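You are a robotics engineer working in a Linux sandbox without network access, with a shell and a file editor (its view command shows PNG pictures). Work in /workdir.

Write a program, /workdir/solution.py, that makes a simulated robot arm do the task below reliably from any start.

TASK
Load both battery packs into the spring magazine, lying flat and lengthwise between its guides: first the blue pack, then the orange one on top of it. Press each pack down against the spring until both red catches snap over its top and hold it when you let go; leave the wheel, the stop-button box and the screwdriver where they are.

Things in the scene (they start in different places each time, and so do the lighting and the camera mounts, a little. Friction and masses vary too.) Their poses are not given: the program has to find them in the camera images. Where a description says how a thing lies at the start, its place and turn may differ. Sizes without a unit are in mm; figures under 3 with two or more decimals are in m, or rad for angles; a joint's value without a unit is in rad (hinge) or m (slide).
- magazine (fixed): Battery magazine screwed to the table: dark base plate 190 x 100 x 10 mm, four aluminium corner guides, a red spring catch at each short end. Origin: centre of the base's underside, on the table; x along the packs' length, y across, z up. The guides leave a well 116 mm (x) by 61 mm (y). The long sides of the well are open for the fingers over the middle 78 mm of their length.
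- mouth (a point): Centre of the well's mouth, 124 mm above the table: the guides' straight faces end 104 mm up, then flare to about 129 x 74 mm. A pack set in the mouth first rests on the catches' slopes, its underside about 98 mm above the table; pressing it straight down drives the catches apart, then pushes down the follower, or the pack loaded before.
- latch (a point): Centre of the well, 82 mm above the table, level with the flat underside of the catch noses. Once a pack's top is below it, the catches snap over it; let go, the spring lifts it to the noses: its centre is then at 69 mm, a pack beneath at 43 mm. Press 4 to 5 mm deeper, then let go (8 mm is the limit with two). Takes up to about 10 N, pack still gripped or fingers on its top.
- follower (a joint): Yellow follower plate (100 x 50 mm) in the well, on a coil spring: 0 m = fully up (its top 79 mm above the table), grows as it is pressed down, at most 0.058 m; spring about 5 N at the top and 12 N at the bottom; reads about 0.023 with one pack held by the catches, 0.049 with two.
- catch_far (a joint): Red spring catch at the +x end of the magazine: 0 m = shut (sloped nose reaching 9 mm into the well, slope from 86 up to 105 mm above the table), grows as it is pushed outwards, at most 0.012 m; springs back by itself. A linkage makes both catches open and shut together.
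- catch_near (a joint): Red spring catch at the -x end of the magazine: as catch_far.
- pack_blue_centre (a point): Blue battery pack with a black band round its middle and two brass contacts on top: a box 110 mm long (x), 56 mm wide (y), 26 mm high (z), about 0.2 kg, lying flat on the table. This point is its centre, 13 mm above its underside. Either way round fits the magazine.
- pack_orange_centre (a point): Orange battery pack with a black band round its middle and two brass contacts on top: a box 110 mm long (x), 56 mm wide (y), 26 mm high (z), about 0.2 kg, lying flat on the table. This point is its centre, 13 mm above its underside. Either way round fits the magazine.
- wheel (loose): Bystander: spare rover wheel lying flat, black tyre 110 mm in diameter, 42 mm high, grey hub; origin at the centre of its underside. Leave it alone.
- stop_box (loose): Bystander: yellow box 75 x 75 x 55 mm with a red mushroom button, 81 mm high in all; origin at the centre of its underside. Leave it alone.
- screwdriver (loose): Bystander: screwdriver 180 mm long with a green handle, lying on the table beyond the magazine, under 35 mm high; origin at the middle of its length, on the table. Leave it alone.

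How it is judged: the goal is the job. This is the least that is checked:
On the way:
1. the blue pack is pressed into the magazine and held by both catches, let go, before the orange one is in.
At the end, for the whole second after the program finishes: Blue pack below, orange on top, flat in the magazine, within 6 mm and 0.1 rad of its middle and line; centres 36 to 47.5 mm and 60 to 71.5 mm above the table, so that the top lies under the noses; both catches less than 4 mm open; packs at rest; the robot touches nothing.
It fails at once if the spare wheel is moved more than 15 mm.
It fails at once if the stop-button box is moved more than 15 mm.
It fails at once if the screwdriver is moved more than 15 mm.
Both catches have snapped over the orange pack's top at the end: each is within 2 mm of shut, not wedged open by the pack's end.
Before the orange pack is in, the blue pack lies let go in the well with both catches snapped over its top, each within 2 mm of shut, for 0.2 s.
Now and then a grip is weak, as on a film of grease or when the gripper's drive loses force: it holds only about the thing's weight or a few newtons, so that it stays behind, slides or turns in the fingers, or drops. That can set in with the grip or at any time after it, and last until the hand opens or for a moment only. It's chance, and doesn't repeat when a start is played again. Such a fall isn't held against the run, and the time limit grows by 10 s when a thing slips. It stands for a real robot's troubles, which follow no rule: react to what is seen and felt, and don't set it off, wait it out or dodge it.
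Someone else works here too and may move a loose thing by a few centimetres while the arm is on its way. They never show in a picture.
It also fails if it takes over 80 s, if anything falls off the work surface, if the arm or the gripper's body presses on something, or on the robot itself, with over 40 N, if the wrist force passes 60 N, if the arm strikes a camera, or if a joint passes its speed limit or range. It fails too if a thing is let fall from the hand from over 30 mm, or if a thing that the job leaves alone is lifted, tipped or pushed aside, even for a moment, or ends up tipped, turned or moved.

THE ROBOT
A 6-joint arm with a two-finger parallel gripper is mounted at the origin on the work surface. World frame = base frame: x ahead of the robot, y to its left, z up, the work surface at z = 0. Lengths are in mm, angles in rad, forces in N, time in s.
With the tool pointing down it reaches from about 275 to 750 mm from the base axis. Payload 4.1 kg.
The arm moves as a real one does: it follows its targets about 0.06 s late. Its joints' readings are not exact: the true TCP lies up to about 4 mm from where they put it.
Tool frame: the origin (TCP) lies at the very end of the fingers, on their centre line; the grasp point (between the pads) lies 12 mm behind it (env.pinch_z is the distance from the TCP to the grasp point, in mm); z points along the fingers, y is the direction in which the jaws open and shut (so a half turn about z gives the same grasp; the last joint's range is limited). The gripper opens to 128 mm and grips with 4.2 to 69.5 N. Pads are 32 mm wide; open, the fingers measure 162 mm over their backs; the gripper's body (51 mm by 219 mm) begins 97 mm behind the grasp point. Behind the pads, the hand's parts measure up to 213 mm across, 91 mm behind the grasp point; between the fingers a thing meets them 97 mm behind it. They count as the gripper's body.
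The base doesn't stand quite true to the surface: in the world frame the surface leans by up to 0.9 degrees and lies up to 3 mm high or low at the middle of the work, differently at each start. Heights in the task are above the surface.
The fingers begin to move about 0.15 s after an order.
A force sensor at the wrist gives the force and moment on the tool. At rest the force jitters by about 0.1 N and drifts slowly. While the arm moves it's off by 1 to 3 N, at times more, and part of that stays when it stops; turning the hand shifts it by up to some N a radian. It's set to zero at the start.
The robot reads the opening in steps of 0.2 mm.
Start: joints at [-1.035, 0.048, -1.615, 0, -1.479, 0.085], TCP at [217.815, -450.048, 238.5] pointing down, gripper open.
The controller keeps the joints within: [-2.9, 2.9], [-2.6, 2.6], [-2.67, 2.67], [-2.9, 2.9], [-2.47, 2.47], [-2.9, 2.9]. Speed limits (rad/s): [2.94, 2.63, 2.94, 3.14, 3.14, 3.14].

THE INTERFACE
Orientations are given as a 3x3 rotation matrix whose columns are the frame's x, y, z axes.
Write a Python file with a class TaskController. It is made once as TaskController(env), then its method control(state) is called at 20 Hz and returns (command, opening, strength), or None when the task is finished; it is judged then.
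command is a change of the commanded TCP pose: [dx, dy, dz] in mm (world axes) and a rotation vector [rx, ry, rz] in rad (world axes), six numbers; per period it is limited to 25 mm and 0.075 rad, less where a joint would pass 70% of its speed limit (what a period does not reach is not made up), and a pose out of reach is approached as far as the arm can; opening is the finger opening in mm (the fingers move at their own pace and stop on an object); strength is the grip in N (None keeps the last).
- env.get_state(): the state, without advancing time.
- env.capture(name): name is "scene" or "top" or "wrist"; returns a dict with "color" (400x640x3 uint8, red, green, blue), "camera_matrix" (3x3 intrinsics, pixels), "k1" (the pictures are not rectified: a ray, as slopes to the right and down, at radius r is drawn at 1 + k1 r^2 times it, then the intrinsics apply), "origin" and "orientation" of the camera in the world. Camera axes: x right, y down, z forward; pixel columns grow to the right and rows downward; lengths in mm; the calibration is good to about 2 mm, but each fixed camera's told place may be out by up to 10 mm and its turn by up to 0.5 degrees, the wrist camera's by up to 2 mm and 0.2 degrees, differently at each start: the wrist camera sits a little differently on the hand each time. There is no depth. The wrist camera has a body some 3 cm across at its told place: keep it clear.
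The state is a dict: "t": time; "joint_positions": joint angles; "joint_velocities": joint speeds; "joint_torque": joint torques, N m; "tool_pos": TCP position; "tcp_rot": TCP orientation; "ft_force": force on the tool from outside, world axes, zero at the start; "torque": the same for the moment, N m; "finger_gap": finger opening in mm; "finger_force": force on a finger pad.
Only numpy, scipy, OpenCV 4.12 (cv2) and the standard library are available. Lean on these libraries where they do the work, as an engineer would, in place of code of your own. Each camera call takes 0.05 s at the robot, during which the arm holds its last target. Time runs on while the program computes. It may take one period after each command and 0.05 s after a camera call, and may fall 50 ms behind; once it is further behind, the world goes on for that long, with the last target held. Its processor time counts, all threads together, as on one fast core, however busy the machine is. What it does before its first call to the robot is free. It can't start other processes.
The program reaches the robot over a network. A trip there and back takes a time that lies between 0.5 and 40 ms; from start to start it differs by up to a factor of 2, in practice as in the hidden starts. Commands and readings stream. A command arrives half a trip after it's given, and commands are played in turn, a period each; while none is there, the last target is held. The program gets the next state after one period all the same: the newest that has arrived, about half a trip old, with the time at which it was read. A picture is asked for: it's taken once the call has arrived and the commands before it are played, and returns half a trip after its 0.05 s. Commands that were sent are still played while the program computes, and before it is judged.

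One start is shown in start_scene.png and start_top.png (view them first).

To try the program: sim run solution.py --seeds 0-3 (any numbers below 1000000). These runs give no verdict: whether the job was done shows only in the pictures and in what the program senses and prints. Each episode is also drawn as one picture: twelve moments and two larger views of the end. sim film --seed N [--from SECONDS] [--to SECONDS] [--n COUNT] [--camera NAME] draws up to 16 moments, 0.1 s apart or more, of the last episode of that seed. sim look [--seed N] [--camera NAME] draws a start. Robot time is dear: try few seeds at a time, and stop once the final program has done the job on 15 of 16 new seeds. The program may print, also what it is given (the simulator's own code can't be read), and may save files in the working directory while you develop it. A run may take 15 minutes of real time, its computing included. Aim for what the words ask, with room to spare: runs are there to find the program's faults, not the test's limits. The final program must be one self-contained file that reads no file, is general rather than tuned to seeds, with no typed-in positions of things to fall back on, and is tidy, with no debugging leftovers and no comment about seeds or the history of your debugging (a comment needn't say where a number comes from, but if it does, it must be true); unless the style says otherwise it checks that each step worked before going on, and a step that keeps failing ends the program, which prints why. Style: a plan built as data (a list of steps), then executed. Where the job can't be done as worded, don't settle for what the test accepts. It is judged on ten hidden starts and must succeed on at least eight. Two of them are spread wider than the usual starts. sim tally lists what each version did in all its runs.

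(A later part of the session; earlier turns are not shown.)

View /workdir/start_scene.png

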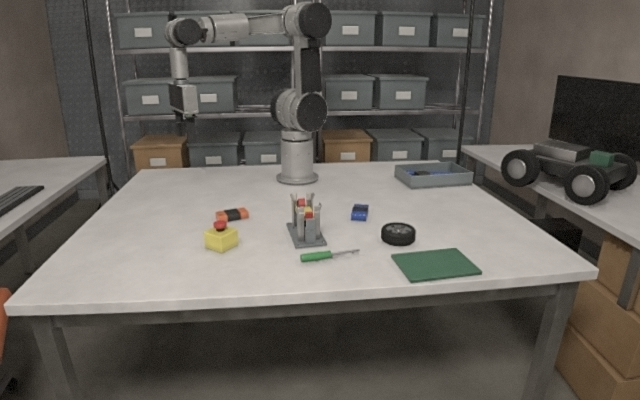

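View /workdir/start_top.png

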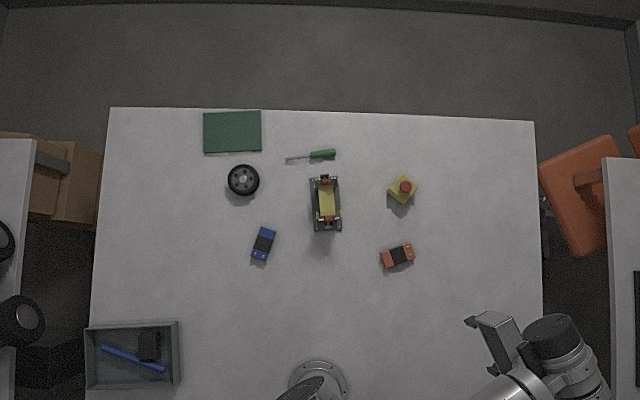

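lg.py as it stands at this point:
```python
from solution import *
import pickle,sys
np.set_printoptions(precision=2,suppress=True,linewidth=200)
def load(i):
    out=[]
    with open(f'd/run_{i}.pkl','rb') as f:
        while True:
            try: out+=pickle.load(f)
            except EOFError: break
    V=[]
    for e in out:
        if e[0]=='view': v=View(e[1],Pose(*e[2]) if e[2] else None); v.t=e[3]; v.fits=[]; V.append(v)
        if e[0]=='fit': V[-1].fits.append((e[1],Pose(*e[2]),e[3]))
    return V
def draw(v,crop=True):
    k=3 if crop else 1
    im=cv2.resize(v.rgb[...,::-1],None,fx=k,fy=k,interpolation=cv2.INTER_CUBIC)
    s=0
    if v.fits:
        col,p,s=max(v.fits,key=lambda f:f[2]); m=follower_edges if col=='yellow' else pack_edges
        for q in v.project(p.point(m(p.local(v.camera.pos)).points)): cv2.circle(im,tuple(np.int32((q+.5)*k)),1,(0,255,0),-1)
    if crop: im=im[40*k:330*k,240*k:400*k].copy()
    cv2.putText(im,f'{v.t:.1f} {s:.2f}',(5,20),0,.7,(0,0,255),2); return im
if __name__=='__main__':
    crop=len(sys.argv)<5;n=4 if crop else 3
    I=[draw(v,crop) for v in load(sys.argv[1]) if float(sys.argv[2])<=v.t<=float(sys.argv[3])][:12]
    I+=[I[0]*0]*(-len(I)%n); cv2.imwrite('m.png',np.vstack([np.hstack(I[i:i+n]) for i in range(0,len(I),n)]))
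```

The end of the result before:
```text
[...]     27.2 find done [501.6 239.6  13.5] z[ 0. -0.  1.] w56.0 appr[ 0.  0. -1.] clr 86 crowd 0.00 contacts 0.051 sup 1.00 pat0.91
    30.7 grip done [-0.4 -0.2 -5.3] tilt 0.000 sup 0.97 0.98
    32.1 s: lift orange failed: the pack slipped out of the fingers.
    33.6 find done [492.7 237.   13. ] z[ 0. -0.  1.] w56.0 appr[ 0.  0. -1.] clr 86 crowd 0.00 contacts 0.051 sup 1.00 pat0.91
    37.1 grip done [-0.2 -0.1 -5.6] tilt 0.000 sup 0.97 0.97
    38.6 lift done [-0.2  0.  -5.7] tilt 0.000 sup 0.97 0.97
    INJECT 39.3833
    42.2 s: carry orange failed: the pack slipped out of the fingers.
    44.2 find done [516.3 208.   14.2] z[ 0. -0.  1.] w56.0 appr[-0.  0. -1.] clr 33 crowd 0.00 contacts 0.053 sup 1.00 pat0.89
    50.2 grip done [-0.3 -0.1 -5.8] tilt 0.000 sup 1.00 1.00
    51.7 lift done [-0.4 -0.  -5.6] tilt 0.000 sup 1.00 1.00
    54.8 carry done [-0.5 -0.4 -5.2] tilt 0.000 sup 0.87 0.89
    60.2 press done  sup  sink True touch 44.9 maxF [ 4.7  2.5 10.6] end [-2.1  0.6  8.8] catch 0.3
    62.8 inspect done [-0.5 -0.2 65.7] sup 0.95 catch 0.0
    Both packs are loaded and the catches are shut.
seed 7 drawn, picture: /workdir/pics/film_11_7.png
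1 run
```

```bash
cd /workdir; cat > tr.py <<'E'
import pickle,sys,glob,numpy as np,cv2
rows=[]
for fn in (['d/run_%s.pkl'%i for i in sys.argv[1:]] or sorted(glob.glob('d/run_*.pkl'))):
    out=[]
    with open(fn,'rb') as f:
        while True:
            try: out+=pickle.load(f)
            except EOFError: break
    for e in out:
        if e[0]=='sink' and len(e[1])>62 and e[2]>30:
            T,h=e[1],e[2]; im=np.full((200,480,3),255,np.uint8); X=lambda z:np.int32((108-z)*8); z=T[:,0]-h+51.2
            for q in (98,82,79,56): cv2.line(im,(X(q),0),(X(q),200),(180,180,180))
            for k,c in ((1,(0,0,255)),(2,(0,160,0)),(3,(255,0,0))): cv2.polylines(im,[np.c_[X(z),np.int32(130-T[:,k]*10)]],0,c)
            cv2.putText(im,fn[6:-4],(5,195),0,.5,0); rows.append(im)
rows+=[rows[0]*0]*(-len(rows)%4); cv2.imwrite('m2.png',np.vstack([np.hstack(rows[i:i+4]) for i in range(0,len(rows),4)]))
E
python3 tr.py; python3 lg.py 660_76 14 24
```

View /workdir/m2.png

View /workdir/m.png

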